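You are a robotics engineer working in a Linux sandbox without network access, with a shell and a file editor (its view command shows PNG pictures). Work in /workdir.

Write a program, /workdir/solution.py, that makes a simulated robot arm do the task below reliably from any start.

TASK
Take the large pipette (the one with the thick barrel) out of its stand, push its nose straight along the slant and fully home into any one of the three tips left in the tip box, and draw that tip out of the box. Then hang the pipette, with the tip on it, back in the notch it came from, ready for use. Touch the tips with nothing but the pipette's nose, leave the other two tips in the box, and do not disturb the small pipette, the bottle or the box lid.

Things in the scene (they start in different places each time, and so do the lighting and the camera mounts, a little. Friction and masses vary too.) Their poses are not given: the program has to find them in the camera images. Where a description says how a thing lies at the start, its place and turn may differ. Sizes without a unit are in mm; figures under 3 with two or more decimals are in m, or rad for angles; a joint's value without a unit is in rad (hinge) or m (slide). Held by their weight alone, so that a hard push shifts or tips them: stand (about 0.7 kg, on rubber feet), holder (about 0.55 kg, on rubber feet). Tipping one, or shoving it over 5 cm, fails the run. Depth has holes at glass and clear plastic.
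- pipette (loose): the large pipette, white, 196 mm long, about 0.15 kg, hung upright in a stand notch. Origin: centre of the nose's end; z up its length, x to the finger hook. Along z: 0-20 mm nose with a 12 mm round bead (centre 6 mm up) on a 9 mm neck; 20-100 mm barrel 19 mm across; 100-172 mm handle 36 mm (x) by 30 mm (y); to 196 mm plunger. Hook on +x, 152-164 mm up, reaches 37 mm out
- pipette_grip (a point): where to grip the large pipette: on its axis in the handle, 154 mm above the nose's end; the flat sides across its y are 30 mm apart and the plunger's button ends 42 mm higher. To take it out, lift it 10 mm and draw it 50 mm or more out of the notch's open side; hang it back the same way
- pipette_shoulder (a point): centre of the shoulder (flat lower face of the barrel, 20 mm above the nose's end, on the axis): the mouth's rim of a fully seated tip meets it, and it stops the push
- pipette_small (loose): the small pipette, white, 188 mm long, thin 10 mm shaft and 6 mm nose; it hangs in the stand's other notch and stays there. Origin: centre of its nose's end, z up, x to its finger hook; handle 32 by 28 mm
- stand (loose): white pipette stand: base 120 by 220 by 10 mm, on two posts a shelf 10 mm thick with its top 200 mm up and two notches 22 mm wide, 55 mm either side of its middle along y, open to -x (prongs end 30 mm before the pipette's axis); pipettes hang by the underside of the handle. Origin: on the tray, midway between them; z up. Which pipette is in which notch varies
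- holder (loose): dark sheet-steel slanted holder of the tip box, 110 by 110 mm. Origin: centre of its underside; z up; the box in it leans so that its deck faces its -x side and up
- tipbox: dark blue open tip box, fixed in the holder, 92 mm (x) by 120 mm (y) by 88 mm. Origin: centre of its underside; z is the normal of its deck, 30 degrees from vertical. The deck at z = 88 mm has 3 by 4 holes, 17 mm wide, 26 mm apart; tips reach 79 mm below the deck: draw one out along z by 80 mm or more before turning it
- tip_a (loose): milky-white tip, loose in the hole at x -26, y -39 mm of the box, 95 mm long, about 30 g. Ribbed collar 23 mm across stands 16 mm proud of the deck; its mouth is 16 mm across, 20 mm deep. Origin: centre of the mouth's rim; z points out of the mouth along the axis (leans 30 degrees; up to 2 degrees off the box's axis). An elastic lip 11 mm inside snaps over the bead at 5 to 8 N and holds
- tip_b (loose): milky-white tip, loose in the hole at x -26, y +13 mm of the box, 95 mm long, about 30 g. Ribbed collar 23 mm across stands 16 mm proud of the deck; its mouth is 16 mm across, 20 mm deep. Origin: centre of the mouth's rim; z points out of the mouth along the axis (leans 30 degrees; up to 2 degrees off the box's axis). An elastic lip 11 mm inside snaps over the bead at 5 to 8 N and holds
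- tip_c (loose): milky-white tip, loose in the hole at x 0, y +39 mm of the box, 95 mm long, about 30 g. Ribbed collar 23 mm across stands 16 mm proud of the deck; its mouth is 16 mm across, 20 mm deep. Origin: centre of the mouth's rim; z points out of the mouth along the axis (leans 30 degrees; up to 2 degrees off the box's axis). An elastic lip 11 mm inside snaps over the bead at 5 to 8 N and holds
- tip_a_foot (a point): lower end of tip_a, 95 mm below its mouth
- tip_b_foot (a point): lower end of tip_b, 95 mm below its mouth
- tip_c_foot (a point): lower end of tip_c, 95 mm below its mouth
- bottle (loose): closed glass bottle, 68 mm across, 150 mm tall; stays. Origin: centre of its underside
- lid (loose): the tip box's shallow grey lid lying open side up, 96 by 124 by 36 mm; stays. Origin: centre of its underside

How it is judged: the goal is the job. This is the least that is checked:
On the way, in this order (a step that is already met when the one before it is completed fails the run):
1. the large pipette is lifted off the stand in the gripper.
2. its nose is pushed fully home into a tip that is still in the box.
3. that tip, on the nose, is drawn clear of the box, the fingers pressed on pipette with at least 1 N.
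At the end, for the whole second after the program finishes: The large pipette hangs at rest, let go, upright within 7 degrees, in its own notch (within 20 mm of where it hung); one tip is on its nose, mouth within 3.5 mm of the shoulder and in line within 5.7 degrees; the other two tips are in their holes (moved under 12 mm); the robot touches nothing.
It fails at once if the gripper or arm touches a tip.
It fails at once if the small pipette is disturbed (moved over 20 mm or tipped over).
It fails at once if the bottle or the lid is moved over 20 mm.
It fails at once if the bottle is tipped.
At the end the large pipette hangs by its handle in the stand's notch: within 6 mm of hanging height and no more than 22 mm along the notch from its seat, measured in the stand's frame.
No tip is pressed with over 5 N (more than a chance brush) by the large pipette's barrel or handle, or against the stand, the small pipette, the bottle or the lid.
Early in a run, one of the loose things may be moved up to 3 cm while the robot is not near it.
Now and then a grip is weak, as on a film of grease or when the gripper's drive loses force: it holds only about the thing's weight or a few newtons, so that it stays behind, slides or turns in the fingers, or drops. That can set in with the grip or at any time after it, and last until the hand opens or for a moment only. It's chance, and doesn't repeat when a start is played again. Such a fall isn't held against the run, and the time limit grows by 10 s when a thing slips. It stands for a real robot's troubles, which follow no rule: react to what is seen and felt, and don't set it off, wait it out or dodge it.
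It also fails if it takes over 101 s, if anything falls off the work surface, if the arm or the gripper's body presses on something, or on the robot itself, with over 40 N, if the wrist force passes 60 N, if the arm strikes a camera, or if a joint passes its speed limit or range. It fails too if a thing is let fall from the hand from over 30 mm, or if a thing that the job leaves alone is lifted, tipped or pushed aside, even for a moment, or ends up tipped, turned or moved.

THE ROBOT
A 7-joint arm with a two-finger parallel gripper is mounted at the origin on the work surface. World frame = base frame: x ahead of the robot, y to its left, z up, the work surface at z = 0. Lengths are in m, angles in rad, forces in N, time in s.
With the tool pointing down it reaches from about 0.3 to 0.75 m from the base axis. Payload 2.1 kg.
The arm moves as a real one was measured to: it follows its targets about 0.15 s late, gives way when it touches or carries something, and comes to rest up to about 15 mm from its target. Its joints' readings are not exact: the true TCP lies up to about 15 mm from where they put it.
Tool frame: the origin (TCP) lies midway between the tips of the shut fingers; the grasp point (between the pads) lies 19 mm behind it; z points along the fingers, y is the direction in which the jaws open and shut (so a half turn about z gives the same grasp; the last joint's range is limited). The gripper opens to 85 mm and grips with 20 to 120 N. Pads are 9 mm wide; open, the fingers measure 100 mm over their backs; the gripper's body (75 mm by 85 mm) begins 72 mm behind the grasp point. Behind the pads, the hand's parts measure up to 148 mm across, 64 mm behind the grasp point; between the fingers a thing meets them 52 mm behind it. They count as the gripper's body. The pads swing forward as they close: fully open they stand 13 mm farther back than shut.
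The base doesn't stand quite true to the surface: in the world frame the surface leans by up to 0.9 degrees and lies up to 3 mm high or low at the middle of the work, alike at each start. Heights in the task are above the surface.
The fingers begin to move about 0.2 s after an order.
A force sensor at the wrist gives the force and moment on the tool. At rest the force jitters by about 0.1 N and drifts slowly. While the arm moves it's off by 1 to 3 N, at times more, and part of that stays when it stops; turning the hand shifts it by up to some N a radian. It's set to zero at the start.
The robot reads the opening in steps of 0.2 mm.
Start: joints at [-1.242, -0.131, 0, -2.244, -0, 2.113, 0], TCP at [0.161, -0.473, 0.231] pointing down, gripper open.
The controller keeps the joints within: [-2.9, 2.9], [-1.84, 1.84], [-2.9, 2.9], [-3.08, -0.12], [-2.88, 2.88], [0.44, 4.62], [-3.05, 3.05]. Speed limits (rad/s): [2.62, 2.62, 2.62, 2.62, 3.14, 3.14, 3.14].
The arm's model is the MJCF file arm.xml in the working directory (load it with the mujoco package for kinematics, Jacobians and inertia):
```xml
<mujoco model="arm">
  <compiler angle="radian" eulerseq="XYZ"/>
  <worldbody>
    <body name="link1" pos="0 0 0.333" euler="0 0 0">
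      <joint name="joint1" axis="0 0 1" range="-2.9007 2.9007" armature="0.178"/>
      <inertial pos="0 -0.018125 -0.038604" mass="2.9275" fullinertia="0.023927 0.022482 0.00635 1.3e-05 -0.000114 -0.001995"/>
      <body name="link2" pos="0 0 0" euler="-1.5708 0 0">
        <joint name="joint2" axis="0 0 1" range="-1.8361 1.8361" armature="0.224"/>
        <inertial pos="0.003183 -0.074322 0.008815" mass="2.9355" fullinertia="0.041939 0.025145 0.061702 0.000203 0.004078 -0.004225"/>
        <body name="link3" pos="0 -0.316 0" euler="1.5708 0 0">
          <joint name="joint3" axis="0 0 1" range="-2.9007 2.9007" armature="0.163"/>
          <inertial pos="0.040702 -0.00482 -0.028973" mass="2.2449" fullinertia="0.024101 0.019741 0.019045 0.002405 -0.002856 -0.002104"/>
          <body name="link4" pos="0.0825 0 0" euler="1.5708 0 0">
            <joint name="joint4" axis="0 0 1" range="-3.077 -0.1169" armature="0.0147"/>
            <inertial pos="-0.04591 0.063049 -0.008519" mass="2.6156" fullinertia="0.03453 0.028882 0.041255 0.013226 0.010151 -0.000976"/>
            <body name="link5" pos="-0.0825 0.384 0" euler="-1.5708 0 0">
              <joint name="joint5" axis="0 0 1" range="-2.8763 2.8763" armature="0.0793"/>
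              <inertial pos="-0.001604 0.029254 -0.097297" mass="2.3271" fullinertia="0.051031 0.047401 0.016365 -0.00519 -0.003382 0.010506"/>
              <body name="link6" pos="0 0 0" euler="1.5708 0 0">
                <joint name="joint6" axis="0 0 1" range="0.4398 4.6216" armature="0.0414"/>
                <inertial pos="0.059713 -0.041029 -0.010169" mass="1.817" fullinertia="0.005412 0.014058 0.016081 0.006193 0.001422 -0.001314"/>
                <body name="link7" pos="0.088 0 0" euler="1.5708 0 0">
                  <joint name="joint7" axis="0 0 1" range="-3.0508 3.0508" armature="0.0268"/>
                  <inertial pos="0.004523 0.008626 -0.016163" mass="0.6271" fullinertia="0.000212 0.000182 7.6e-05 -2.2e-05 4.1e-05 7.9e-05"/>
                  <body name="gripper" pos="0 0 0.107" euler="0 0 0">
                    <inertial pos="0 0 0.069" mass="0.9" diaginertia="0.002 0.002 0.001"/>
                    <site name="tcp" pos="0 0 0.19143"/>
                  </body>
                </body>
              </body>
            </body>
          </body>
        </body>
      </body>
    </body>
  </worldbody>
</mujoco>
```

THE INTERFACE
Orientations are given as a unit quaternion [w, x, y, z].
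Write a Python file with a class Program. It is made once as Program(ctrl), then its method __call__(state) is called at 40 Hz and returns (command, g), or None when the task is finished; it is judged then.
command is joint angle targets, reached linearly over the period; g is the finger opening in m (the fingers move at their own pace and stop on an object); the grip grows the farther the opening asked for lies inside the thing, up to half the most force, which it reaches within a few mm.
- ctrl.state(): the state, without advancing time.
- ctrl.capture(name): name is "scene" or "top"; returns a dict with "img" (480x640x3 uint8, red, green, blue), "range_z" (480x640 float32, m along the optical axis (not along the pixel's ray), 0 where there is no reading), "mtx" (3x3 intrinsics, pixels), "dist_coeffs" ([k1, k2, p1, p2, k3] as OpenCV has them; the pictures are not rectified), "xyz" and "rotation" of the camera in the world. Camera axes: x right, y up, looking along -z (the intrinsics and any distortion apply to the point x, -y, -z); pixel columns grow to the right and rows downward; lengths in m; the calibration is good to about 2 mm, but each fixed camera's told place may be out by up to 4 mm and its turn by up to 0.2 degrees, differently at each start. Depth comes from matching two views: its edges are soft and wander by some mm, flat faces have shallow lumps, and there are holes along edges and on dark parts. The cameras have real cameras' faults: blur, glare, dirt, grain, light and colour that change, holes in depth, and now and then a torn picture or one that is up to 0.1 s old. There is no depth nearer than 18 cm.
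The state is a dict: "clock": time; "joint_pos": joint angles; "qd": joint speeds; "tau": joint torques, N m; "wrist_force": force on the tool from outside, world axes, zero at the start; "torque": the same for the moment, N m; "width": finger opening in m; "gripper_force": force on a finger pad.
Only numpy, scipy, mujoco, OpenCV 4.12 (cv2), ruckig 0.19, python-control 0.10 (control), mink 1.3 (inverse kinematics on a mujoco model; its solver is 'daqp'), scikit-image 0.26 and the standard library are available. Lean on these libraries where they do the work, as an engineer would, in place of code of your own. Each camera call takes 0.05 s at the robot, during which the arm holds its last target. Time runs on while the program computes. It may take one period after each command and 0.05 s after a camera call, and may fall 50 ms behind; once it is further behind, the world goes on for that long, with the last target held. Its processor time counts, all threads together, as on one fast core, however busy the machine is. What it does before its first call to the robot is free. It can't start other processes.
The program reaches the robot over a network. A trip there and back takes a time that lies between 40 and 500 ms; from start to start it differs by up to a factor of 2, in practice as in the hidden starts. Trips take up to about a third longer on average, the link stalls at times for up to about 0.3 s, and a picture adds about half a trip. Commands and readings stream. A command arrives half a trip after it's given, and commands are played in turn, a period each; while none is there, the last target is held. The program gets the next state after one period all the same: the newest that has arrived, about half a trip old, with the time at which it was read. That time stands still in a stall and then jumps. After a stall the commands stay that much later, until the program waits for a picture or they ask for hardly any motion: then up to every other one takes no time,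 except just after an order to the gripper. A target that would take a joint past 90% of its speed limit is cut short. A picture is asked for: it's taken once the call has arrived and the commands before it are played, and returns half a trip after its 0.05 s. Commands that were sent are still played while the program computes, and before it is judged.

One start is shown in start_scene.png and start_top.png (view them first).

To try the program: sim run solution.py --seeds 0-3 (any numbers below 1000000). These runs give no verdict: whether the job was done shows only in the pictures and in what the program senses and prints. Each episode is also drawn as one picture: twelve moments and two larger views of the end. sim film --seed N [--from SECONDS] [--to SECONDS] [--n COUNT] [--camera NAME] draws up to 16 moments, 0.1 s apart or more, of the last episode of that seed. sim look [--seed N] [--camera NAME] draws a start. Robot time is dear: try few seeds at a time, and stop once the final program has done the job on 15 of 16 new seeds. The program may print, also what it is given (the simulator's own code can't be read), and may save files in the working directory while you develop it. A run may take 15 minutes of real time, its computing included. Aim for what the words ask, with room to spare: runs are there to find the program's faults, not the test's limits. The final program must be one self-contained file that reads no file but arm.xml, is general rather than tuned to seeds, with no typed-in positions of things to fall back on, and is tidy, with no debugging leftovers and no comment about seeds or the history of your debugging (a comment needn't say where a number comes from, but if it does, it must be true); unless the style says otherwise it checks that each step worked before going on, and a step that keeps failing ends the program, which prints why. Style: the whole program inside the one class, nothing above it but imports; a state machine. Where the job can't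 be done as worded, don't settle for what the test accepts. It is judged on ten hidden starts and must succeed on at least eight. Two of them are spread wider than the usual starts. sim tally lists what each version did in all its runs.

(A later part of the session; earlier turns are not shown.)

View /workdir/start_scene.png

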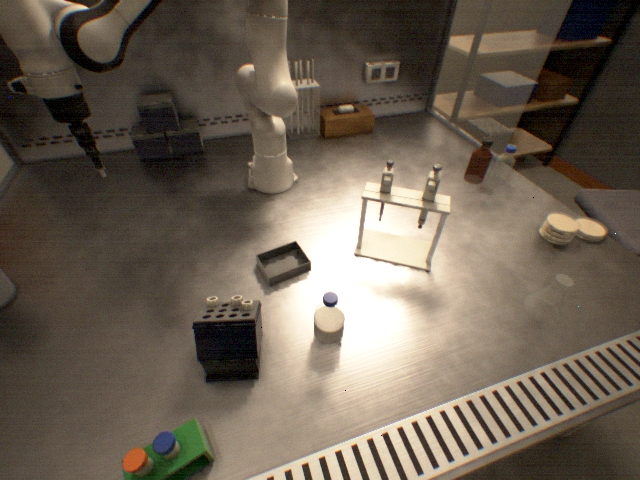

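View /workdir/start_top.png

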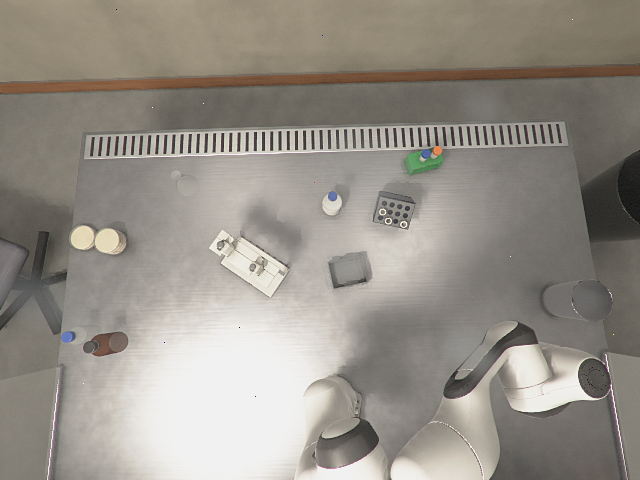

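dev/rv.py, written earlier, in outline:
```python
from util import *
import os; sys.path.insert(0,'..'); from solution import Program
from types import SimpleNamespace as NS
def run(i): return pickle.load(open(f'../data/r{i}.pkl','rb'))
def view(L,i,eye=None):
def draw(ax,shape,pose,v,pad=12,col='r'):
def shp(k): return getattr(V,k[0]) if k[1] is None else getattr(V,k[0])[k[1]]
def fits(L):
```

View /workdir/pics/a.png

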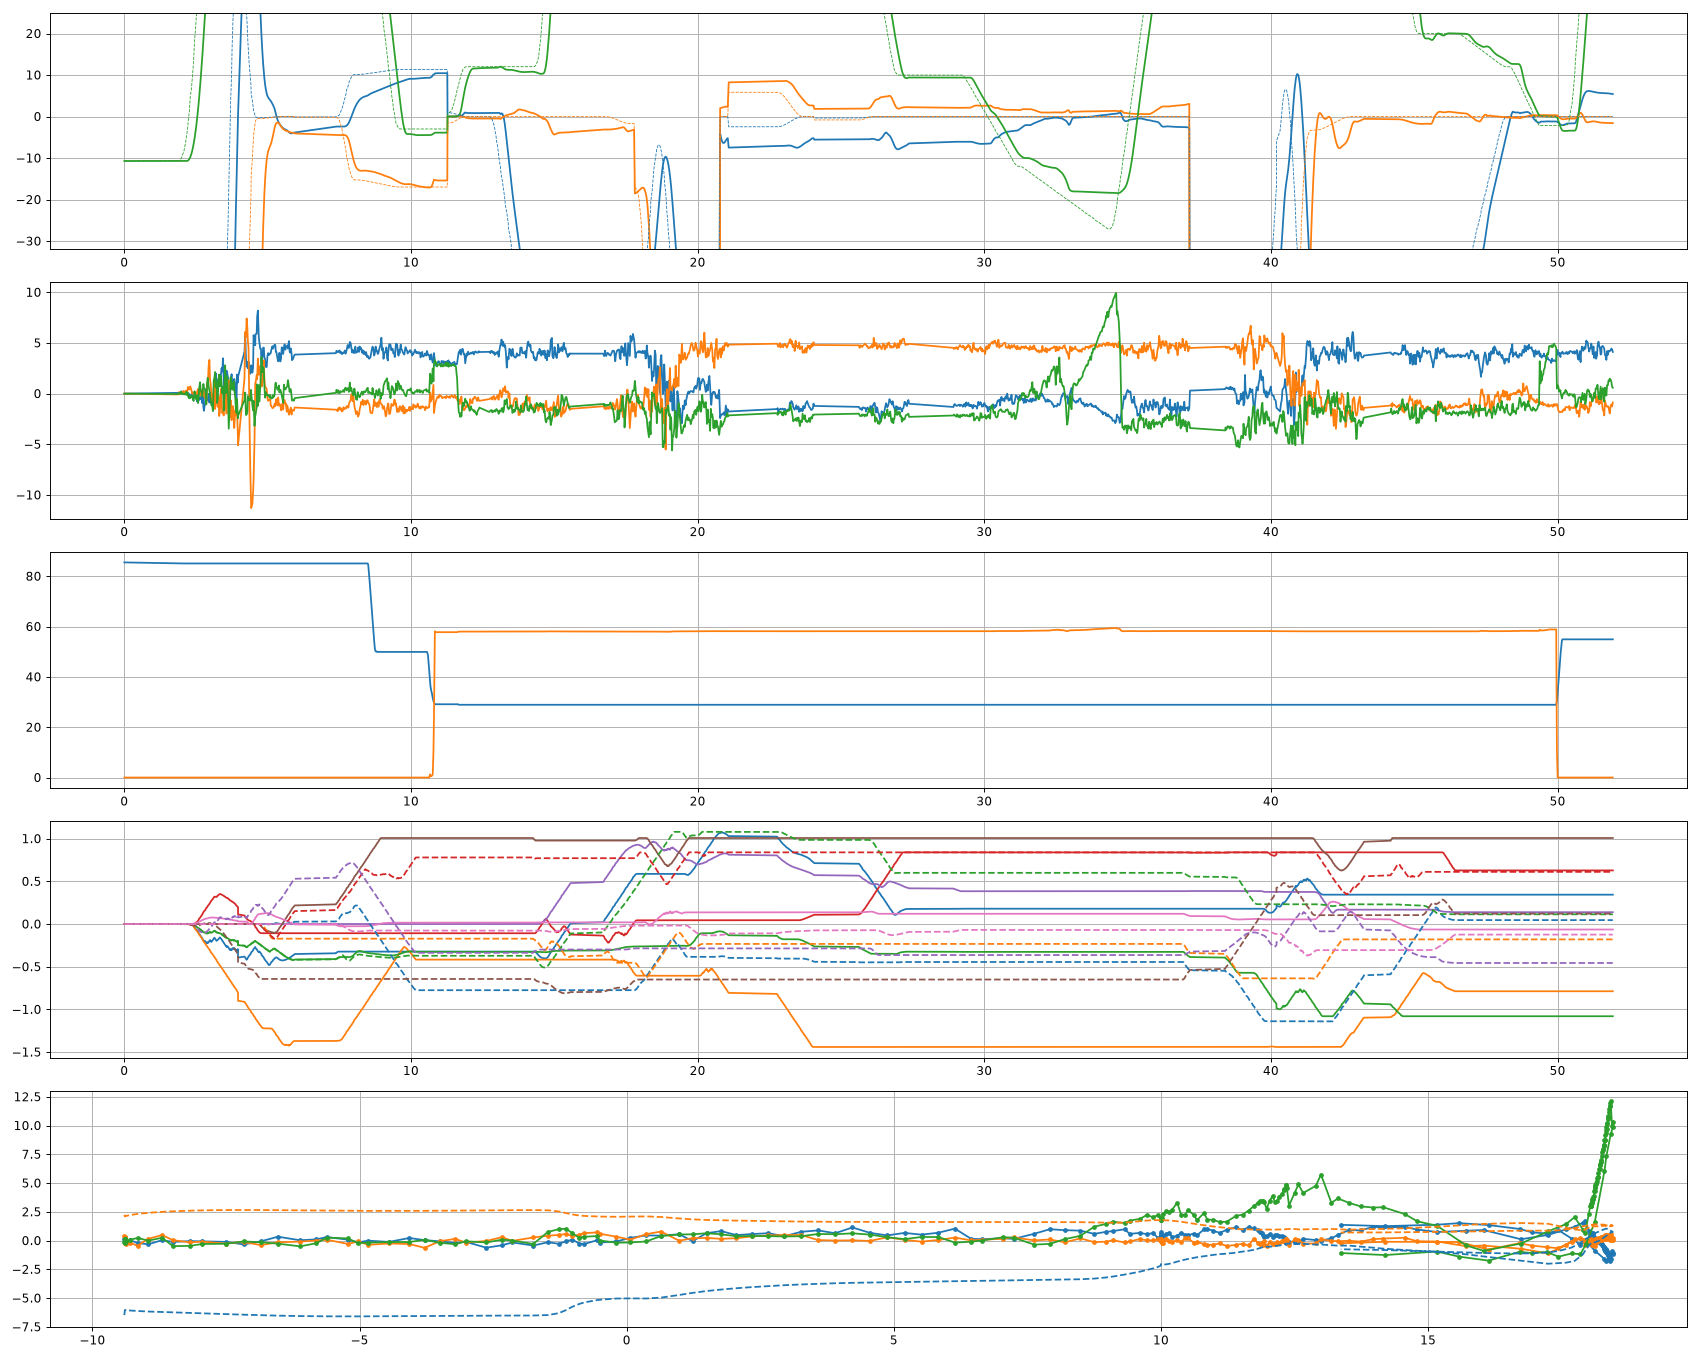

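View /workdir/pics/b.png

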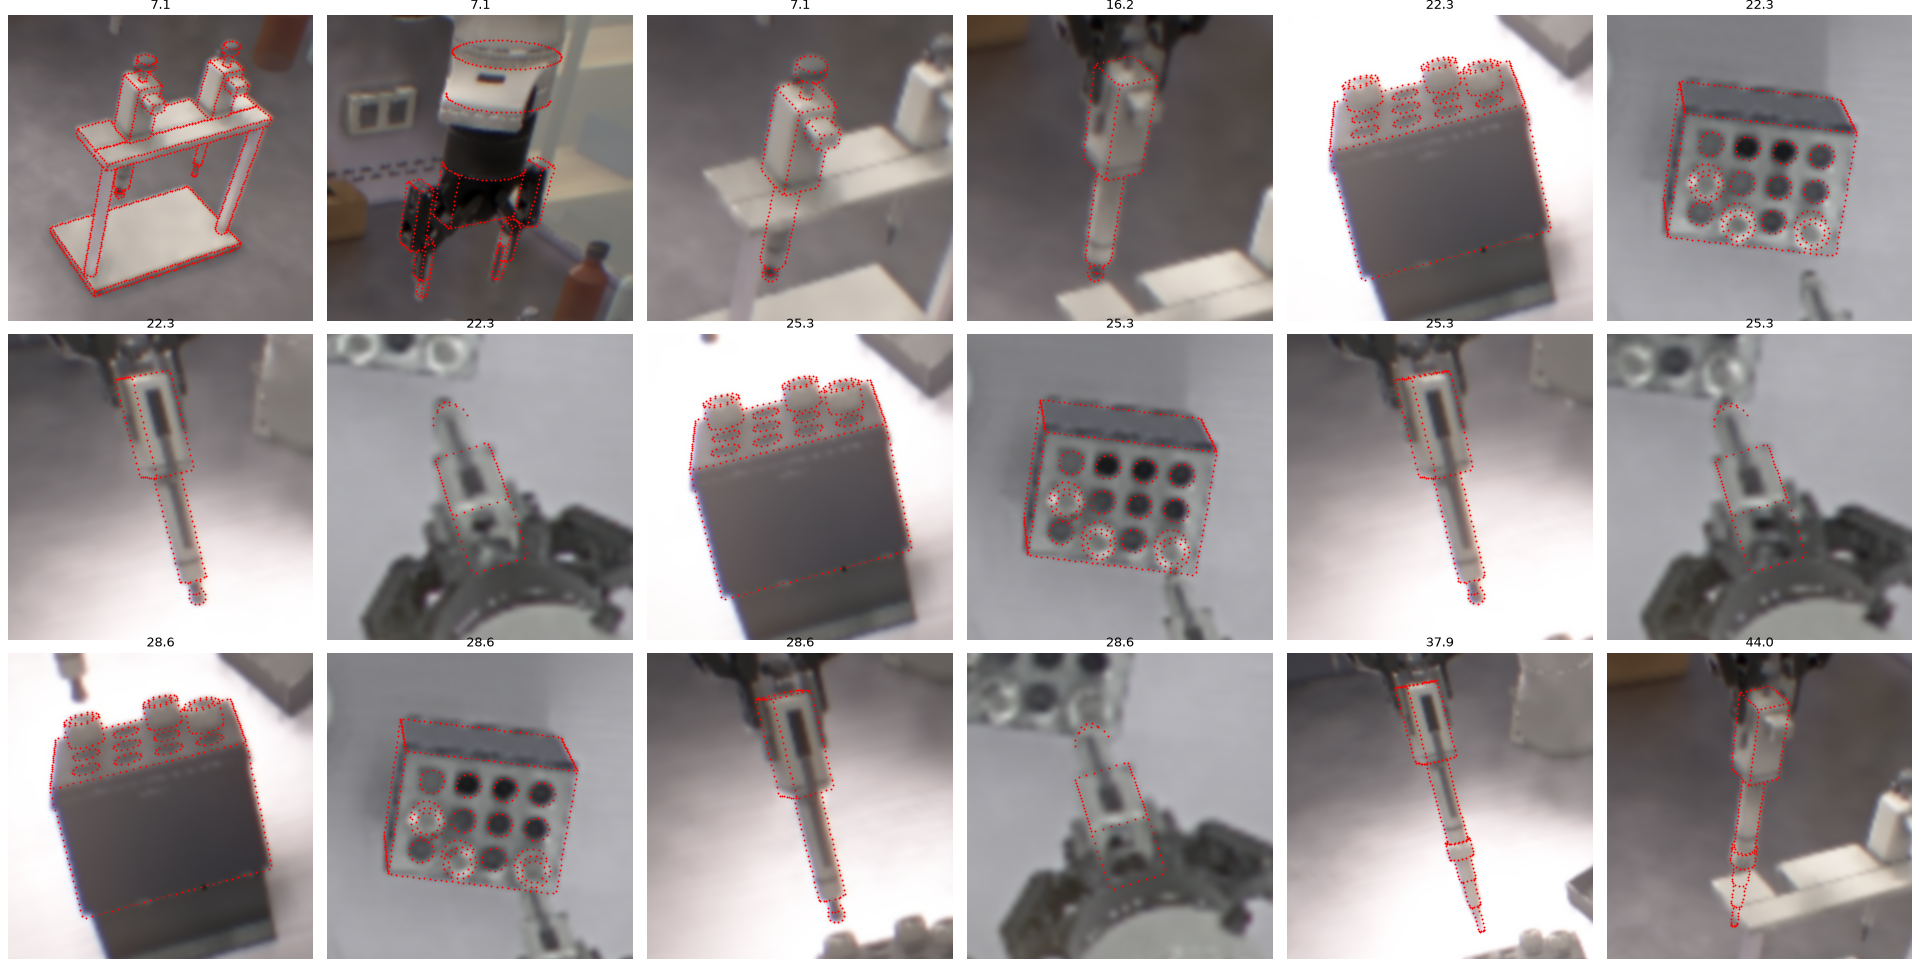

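```bash
cd /workdir/dev; cat > id2.py <<'E'
from rv import *
L=run(sys.argv[1]); G=L['log']; A=lambda k:np.array([g['st'][k] for g in G]); t,q,qd,tau=A('clock'),A('joint_pos'),A('qd'),A('tau')
ref=np.array([g['ref'] for g in G]); c=np.array([g['cmd'] for g in G]); g=np.array([grav(x) for x in q])
def jac(q):
    D.qpos[:]=q; mujoco.mj_forward(M,D); J=np.zeros((6,7)); mujoco.mj_jacSite(M,D,J[:3],J[3:],0); return J
Js=[jac(x) for x in q]; best=(9e9,)
for lag in range(4,16):
    e=np.roll(c,lag,0)-q; T=np.array([(V.JOINT_STIFFNESS+J.T@V.TOOL_STIFFNESS@J)@e[i]-(V.JOINT_DAMPING+J.T@V.TOOL_DAMPING@J)@qd[i] for i,J in enumerate(Js)])
    r=(tau-g-T)[20:]; s=np.mean(abs(r-np.median(r,0)))
    if s<best[0]: best=(s,lag,T)
s,lag,T=best; print(s,lag)
fig,ax=plt.subplots(7,2,figsize=(24,20))
for j in range(7):
    ax[j,0].plot(t,(np.roll(ref,lag,0)-q)[:,j]*1000); ax[j,0].plot(t,np.roll(np.gradient(ref[:,j]),lag)*40*300,lw=.6); ax[j,0].plot(t,np.gradient(q[:,j])*40*300,lw=.6); ax[j,0].set_ylim(-40,40)
    ax[j,1].plot(t,(tau-g)[:,j]); ax[j,1].plot(t,T[:,j],lw=.7); ax[j,1].set_ylim(np.array([-1,1])*(4.5 if j<4 else 2))
for a in ax.flat:a.grid()
plt.tight_layout(); plt.savefig('../pics/c.png',dpi=82)
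E
python id2.py 4
```

View /workdir/pics/c.png

```text
1.3053191843547254 11
```

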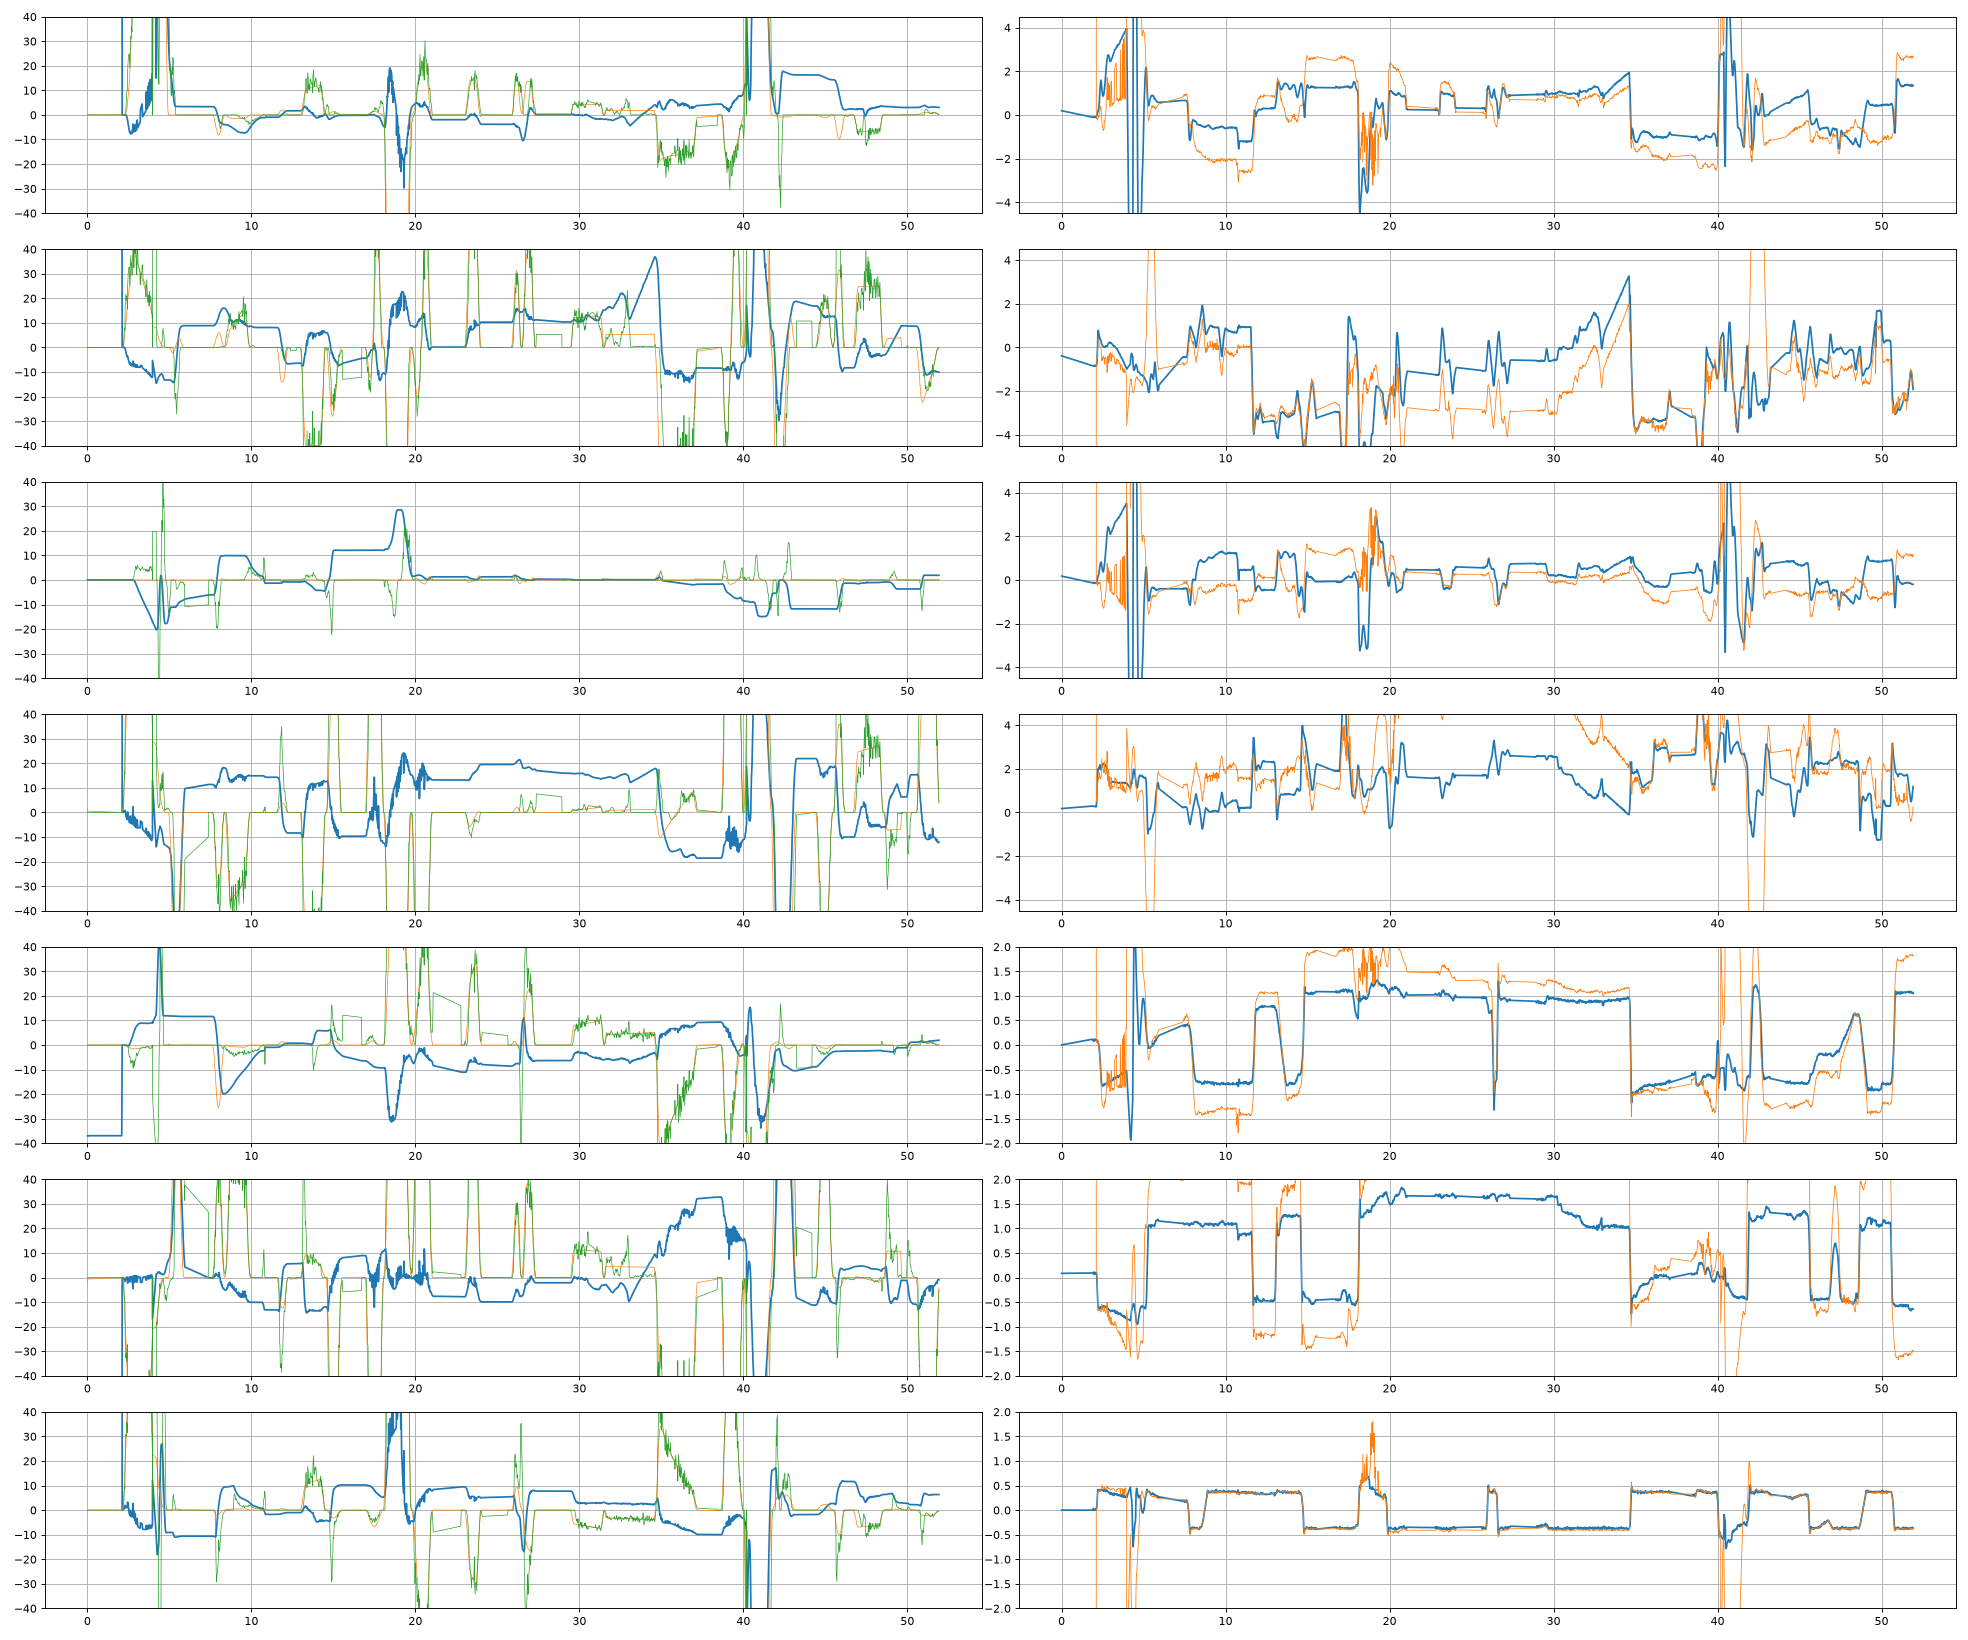

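```bash
cd /workdir/dev; cat > id3.py <<'E'
from rv import *
rows=[]
def add(sts,c):
    A=lambda k:np.array([s[k] for s in sts]); q,qd,tau=A('joint_pos'),A('qd'),A('tau'); c=np.array(c)
    for i in range(25,len(q)):
        if abs(qd[i]).max()<.05 and np.ptp(c[i-14:i-5],axis=0).max()<.008 and abs(c[i-9]-q[i]).max()<.2: rows.append((q[i],qd[i],tau[i]-grav(q[i]),c[i-9]))
for s in sys.argv[1:]:
    G=run(s)['log']; add([g['st'] for g in G],[g['cmd'] for g in G])
if sys.argv[1]=='4': log,_=pickle.load(open('../data/exp1.pkl','rb')); add([l[0] for l in log],[l[1] for l in log])
print(len(rows))
def jac(q,off):
    D.qpos[:]=q; mujoco.mj_forward(M,D); J=np.zeros((6,7)); p=D.site_xpos[0]-off*D.site_xmat[0].reshape(3,3)[:,2]; mujoco.mj_jac(M,D,J[:3],J[3:],p,M.nbody-1); return J,p
for nl in(0,1):
  for off in (0,.1,.15,.17,.19143,.21):
    A=[];b=[]
    for q,qd,t,c in rows:
        J,p=jac(q,off); e=c-q; dx=jac(c,off)[1]-p if nl else J[:3]@e
        A.append(np.c_[np.diag(e),J[:3].T@dx,J[3:].T@J[3:]@e,np.eye(7),-(V.JOINT_DAMPING+J.T@V.TOOL_DAMPING@J)@qd]); b.append(t)
    A=np.vstack(A); b=np.ravel(b); x=np.linalg.lstsq(A,b,rcond=None)[0]; print(nl,off,x.round(2),(b-A@x).reshape(-1,7).std(0))
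E
python id3.py 4
```

```text
1459
0 0 [ 50.17  69.24  49.09  30.69  36.2   25.51  16.99 178.05  -7.31   0.01  -0.54   0.1    0.51  -0.03   0.27   0.06  -0.3 ] [0.452 0.381 0.476 0.415 0.186 0.151 0.105]
0 0.1 [ 39.38  53.11  56.23  21.07  36.46  27.21  15.56 511.92  -2.66   0.16  -0.24   0.19   0.    -0.02   0.1    0.04   0.47] [0.367 0.196 0.366 0.284 0.149 0.155 0.085]
0 0.15 [ 36.31  38.07  55.27  20.11  35.51  26.99  12.85 698.38   5.94   0.21  -0.05   0.22  -0.14  -0.02   0.     0.01   0.94] [0.223 0.131 0.213 0.179 0.087 0.108 0.048]
0 0.17 [ 36.93  32.82  53.09  21.79  34.79  26.38  11.66 732.9    9.69   0.21  -0.     0.21  -0.12  -0.03  -0.01   0.     1.03] [0.158 0.119 0.145 0.134 0.062 0.073 0.037]
0 0.19143 [ 38.79  28.86  49.92  24.75  33.88  25.45  10.6  733.49  13.04   0.18   0.02   0.19  -0.04  -0.03  -0.02  -0.01   1.04] [0.105 0.122 0.088 0.095 0.046 0.04  0.034]
0 0.21 [ 41.11  27.06  46.88  27.89  33.07  24.51   9.95 706.87  15.06   0.16   0.01   0.17   0.07  -0.03  -0.01  -0.01   0.97] [0.088 0.145 0.072 0.084 0.043 0.046 0.037]
1 0 [ 49.9   68.79  49.45  30.5   36.21  25.39  17.03 189.88  -7.42   0.02  -0.52   0.11   0.47  -0.03   0.26   0.06  -0.27] [0.45  0.374 0.474 0.409 0.185 0.15  0.106]
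1 0.1 [ 39.56  52.15  56.02  21.16  36.34  26.96  15.36 526.37  -2.03   0.17  -0.22   0.2   -0.02  -0.02   0.09   0.04   0.51] [0.355 0.193 0.355 0.275 0.145 0.155 0.082]
1 0.15 [ 37.07  37.53  54.46  20.53  35.3   26.67  12.6  702.4    6.74   0.21  -0.04   0.22  -0.14  -0.02  -0.     0.01   0.96] [0.21  0.133 0.199 0.169 0.082 0.106 0.045]
1 0.17 [ 37.84  32.59  52.13  22.24  34.56  26.07  11.44 732.03  10.39   0.21   0.     0.21  -0.1   -0.03  -0.02   0.     1.04] [0.146 0.123 0.132 0.125 0.059 0.071 0.036]
1 0.19143 [ 39.76  28.93  48.92  25.15  33.66  25.18  10.42 729.01  13.59   0.18   0.02   0.19  -0.02  -0.03  -0.02  -0.01   1.03] [0.095 0.128 0.077 0.087 0.045 0.038 0.034]
1 0.21 [ 42.04  27.32  45.91  28.19  32.87  24.29   9.81 701.08  15.49   0.15   0.01   0.17   0.09  -0.03  -0.01  -0.02   0.96] [0.081 0.152 0.065 0.081 0.044 0.045 0.038]
```

```bash
cd /workdir/dev; cat > id4.py <<'E'
from rv import *
G=run(4)['log']; t=np.array([g['st']['clock'] for g in G])
for T in (10.2,12.8,15.5,24,29.2,37.1,46.4):
    i=np.argmin(abs(t-T)); s=G[i]['st']; q=np.array(s['joint_pos']); c=G[i-9]['cmd']; g=grav(q)
    J=np.zeros((6,7)); mujoco.mj_jacSite(M,D,J[:3],J[3:],0); K=V.JOINT_STIFFNESS+J.T@V.TOOL_STIFFNESS@J
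    print(t[i],'e',(c-q)*1000,'\n  tau',s['tau']-g,'\n  lin',K@(c-q),'\n  dx',J[:3]@(c-q)*1000,(fk(c)[0]-fk(q)[0])*1000)
E
python id4.py; sed -i "s/^if sys.argv\[1\]=='4'.*$//" id3.py; python id3.py 4 | grep -E "^[0-9]+$|0.19143"; sed -n '/def command/,/def profile/p' ../solution.py
```

```text
10.1917 e [-20.136   5.715  22.416  -0.068 -20.825  24.695  21.996] 
  tau [-0.567  0.733  1.253  0.426 -0.767  1.077  0.397] 
  lin [-2.126 -0.243 -0.229  2.078 -1.361  2.351  0.361] 
  dx [ 7.418  0.325 -0.974] [ 7.362  0.459 -0.886]
12.7917 e [  7.697 -11.313  -9.321   7.3    14.117 -26.502   7.941] 
  tau [ 0.287 -3.382 -0.437  2.32   0.797 -0.481  0.341] 
  lin [ 0.861 -3.123  0.103  1.461  1.059 -1.175  0.33 ] 
  dx [-4.452  0.038  7.422] [-4.549  0.102  7.444]
15.4917 e [ 13.718 -12.842 -14.676   5.845  22.216 -23.462 -20.097] 
  tau [ 1.266 -2.971 -0.079  2.005  1.081 -0.456 -0.389] 
  lin [ 2.658 -2.996  1.308  1.387  1.982 -1.23  -0.372] 
  dx [-6.568  2.313  7.164] [-6.656  2.382  7.207]
23.9917 e [  3.23    3.803   5.789   0.004  32.343  37.48  -28.254] 
  tau [ 0.549 -1.18   0.538  1.62   1.011  1.627 -0.381] 
  lin [ 0.163 -2.888  0.222  5.341  1.373  3.459 -0.397] 
  dx [ 7.442 -3.172  5.817] [ 7.148 -3.33   5.842]
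29.2 e [  8.89   13.964   2.573  10.402  29.856  34.726 -24.687] 
  tau [ 0.946 -0.596  0.745  2.574  0.847  1.582 -0.319] 
  lin [ 0.703 -2.899  0.35   6.382  1.23   3.555 -0.352] 
  dx [ 9.946 -3.197  5.81 ] [ 9.719 -3.276  5.792]
37.0917 e [-15.341 -16.748   8.522  10.009 -20.251 -27.207  23.729] 
  tau [-0.789 -2.005  0.     2.383 -0.746 -0.041  0.362] 
  lin [-1.949 -2.812 -0.609  2.77  -0.901  0.2    0.35 ] 
  dx [-4.027 -1.946  7.249] [-4.219 -2.009  7.189]
46.4 e [ -7.479   8.667   4.225  23.831  -1.367 -29.496 -13.167] 
  tau [-0.605 -0.573 -0.13   2.26  -0.188 -0.427 -0.301] 
  lin [-1.069 -1.089 -0.545  1.777 -0.547 -0.689 -0.282] 
  dx [ 1.136 -1.998  3.935] [ 1.083 -2.025  3.965]
385
0 0.19143 [ 36.67  25.24  49.39  20.09  32.66  23.76   9.46 736.92  14.98   0.2    0.14   0.21  -0.    -0.    -0.     0.02   0.97] [0.089 0.159 0.078 0.119 0.048 0.044 0.02 ]
1 0.19143 [ 37.47  24.16  48.71  22.6   32.53  23.54   9.24 736.81  15.6    0.19   0.15   0.21   0.     0.     0.     0.02   0.98] [0.082 0.16  0.07  0.108 0.046 0.039 0.02 ]
    def command(self):
        """Joint targets that lead the reference by the torque the arm needs to follow it."""
        speed = (self.reference - self.history[-1]) / self.PERIOD
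        acceleration = (speed - (self.history[-1] - self.history[-2]) / self.PERIOD) / self.PERIOD
        self.history.append(self.reference)

        # Readings come late by a varying time, so compare them with the nearest recent reference.
        gaps = np.array(self.history)[:-4] - self.state["joint_pos"]
        error = np.zeros(7) if self.yielding else gaps[np.argmin((gaps ** 2).sum(1))]

        tool = self.tool_pose(self.reference)
        mujoco.mj_forward(self.arm, self.arm_data)
        jacobian, torque = np.zeros((6, 7)), np.zeros(7)
        mujoco.mj_jacSite(self.arm, self.arm_data, jacobian[:3], jacobian[3:], 0)
        mujoco.mj_mulM(self.arm, self.arm_data, torque, np.clip(acceleration, -3, 3))
        stiffness = self.JOINT_STIFFNESS + jacobian.T @ self.TOOL_STIFFNESS @ jacobian
        torque += (self.JOINT_DAMPING + jacobian.T @ self.TOOL_DAMPING @ jacobian) @ speed

        # Dry friction is offset in the direction each joint has to go; its level is learnt per direction.
        self.direction = np.clip(self.direction + np.clip(100 * speed, -0.5, 0.5), -1, 1)
        share = np.array([1 + self.direction, 1 - self.direction]) / 2
        learnt = np.clip(stiffness @ error, -0.5, 0.5) * self.PERIOD
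        self.trim = np.clip(self.trim + share * learnt, -1.2 * self.JOINT_FRICTION, 1.2 * self.JOINT_FRICTION)
        torque += self.JOINT_BIAS + self.JOINT_FRICTION * self.direction + (share * self.trim).sum(0)

        nose = tool[:3, :3] @ self.held[:3, 3]
        torque += jacobian.T @ np.r_[self.push + (0, 0, self.payload), np.cross(nose, self.push)]
        target = self.reference + np.linalg.solve(stiffness, torque)
        return np.clip(target, *(self.arm.jnt_range + (0.01, -0.01)).T)

    def profile(self, distance, speed, acceleration):
```

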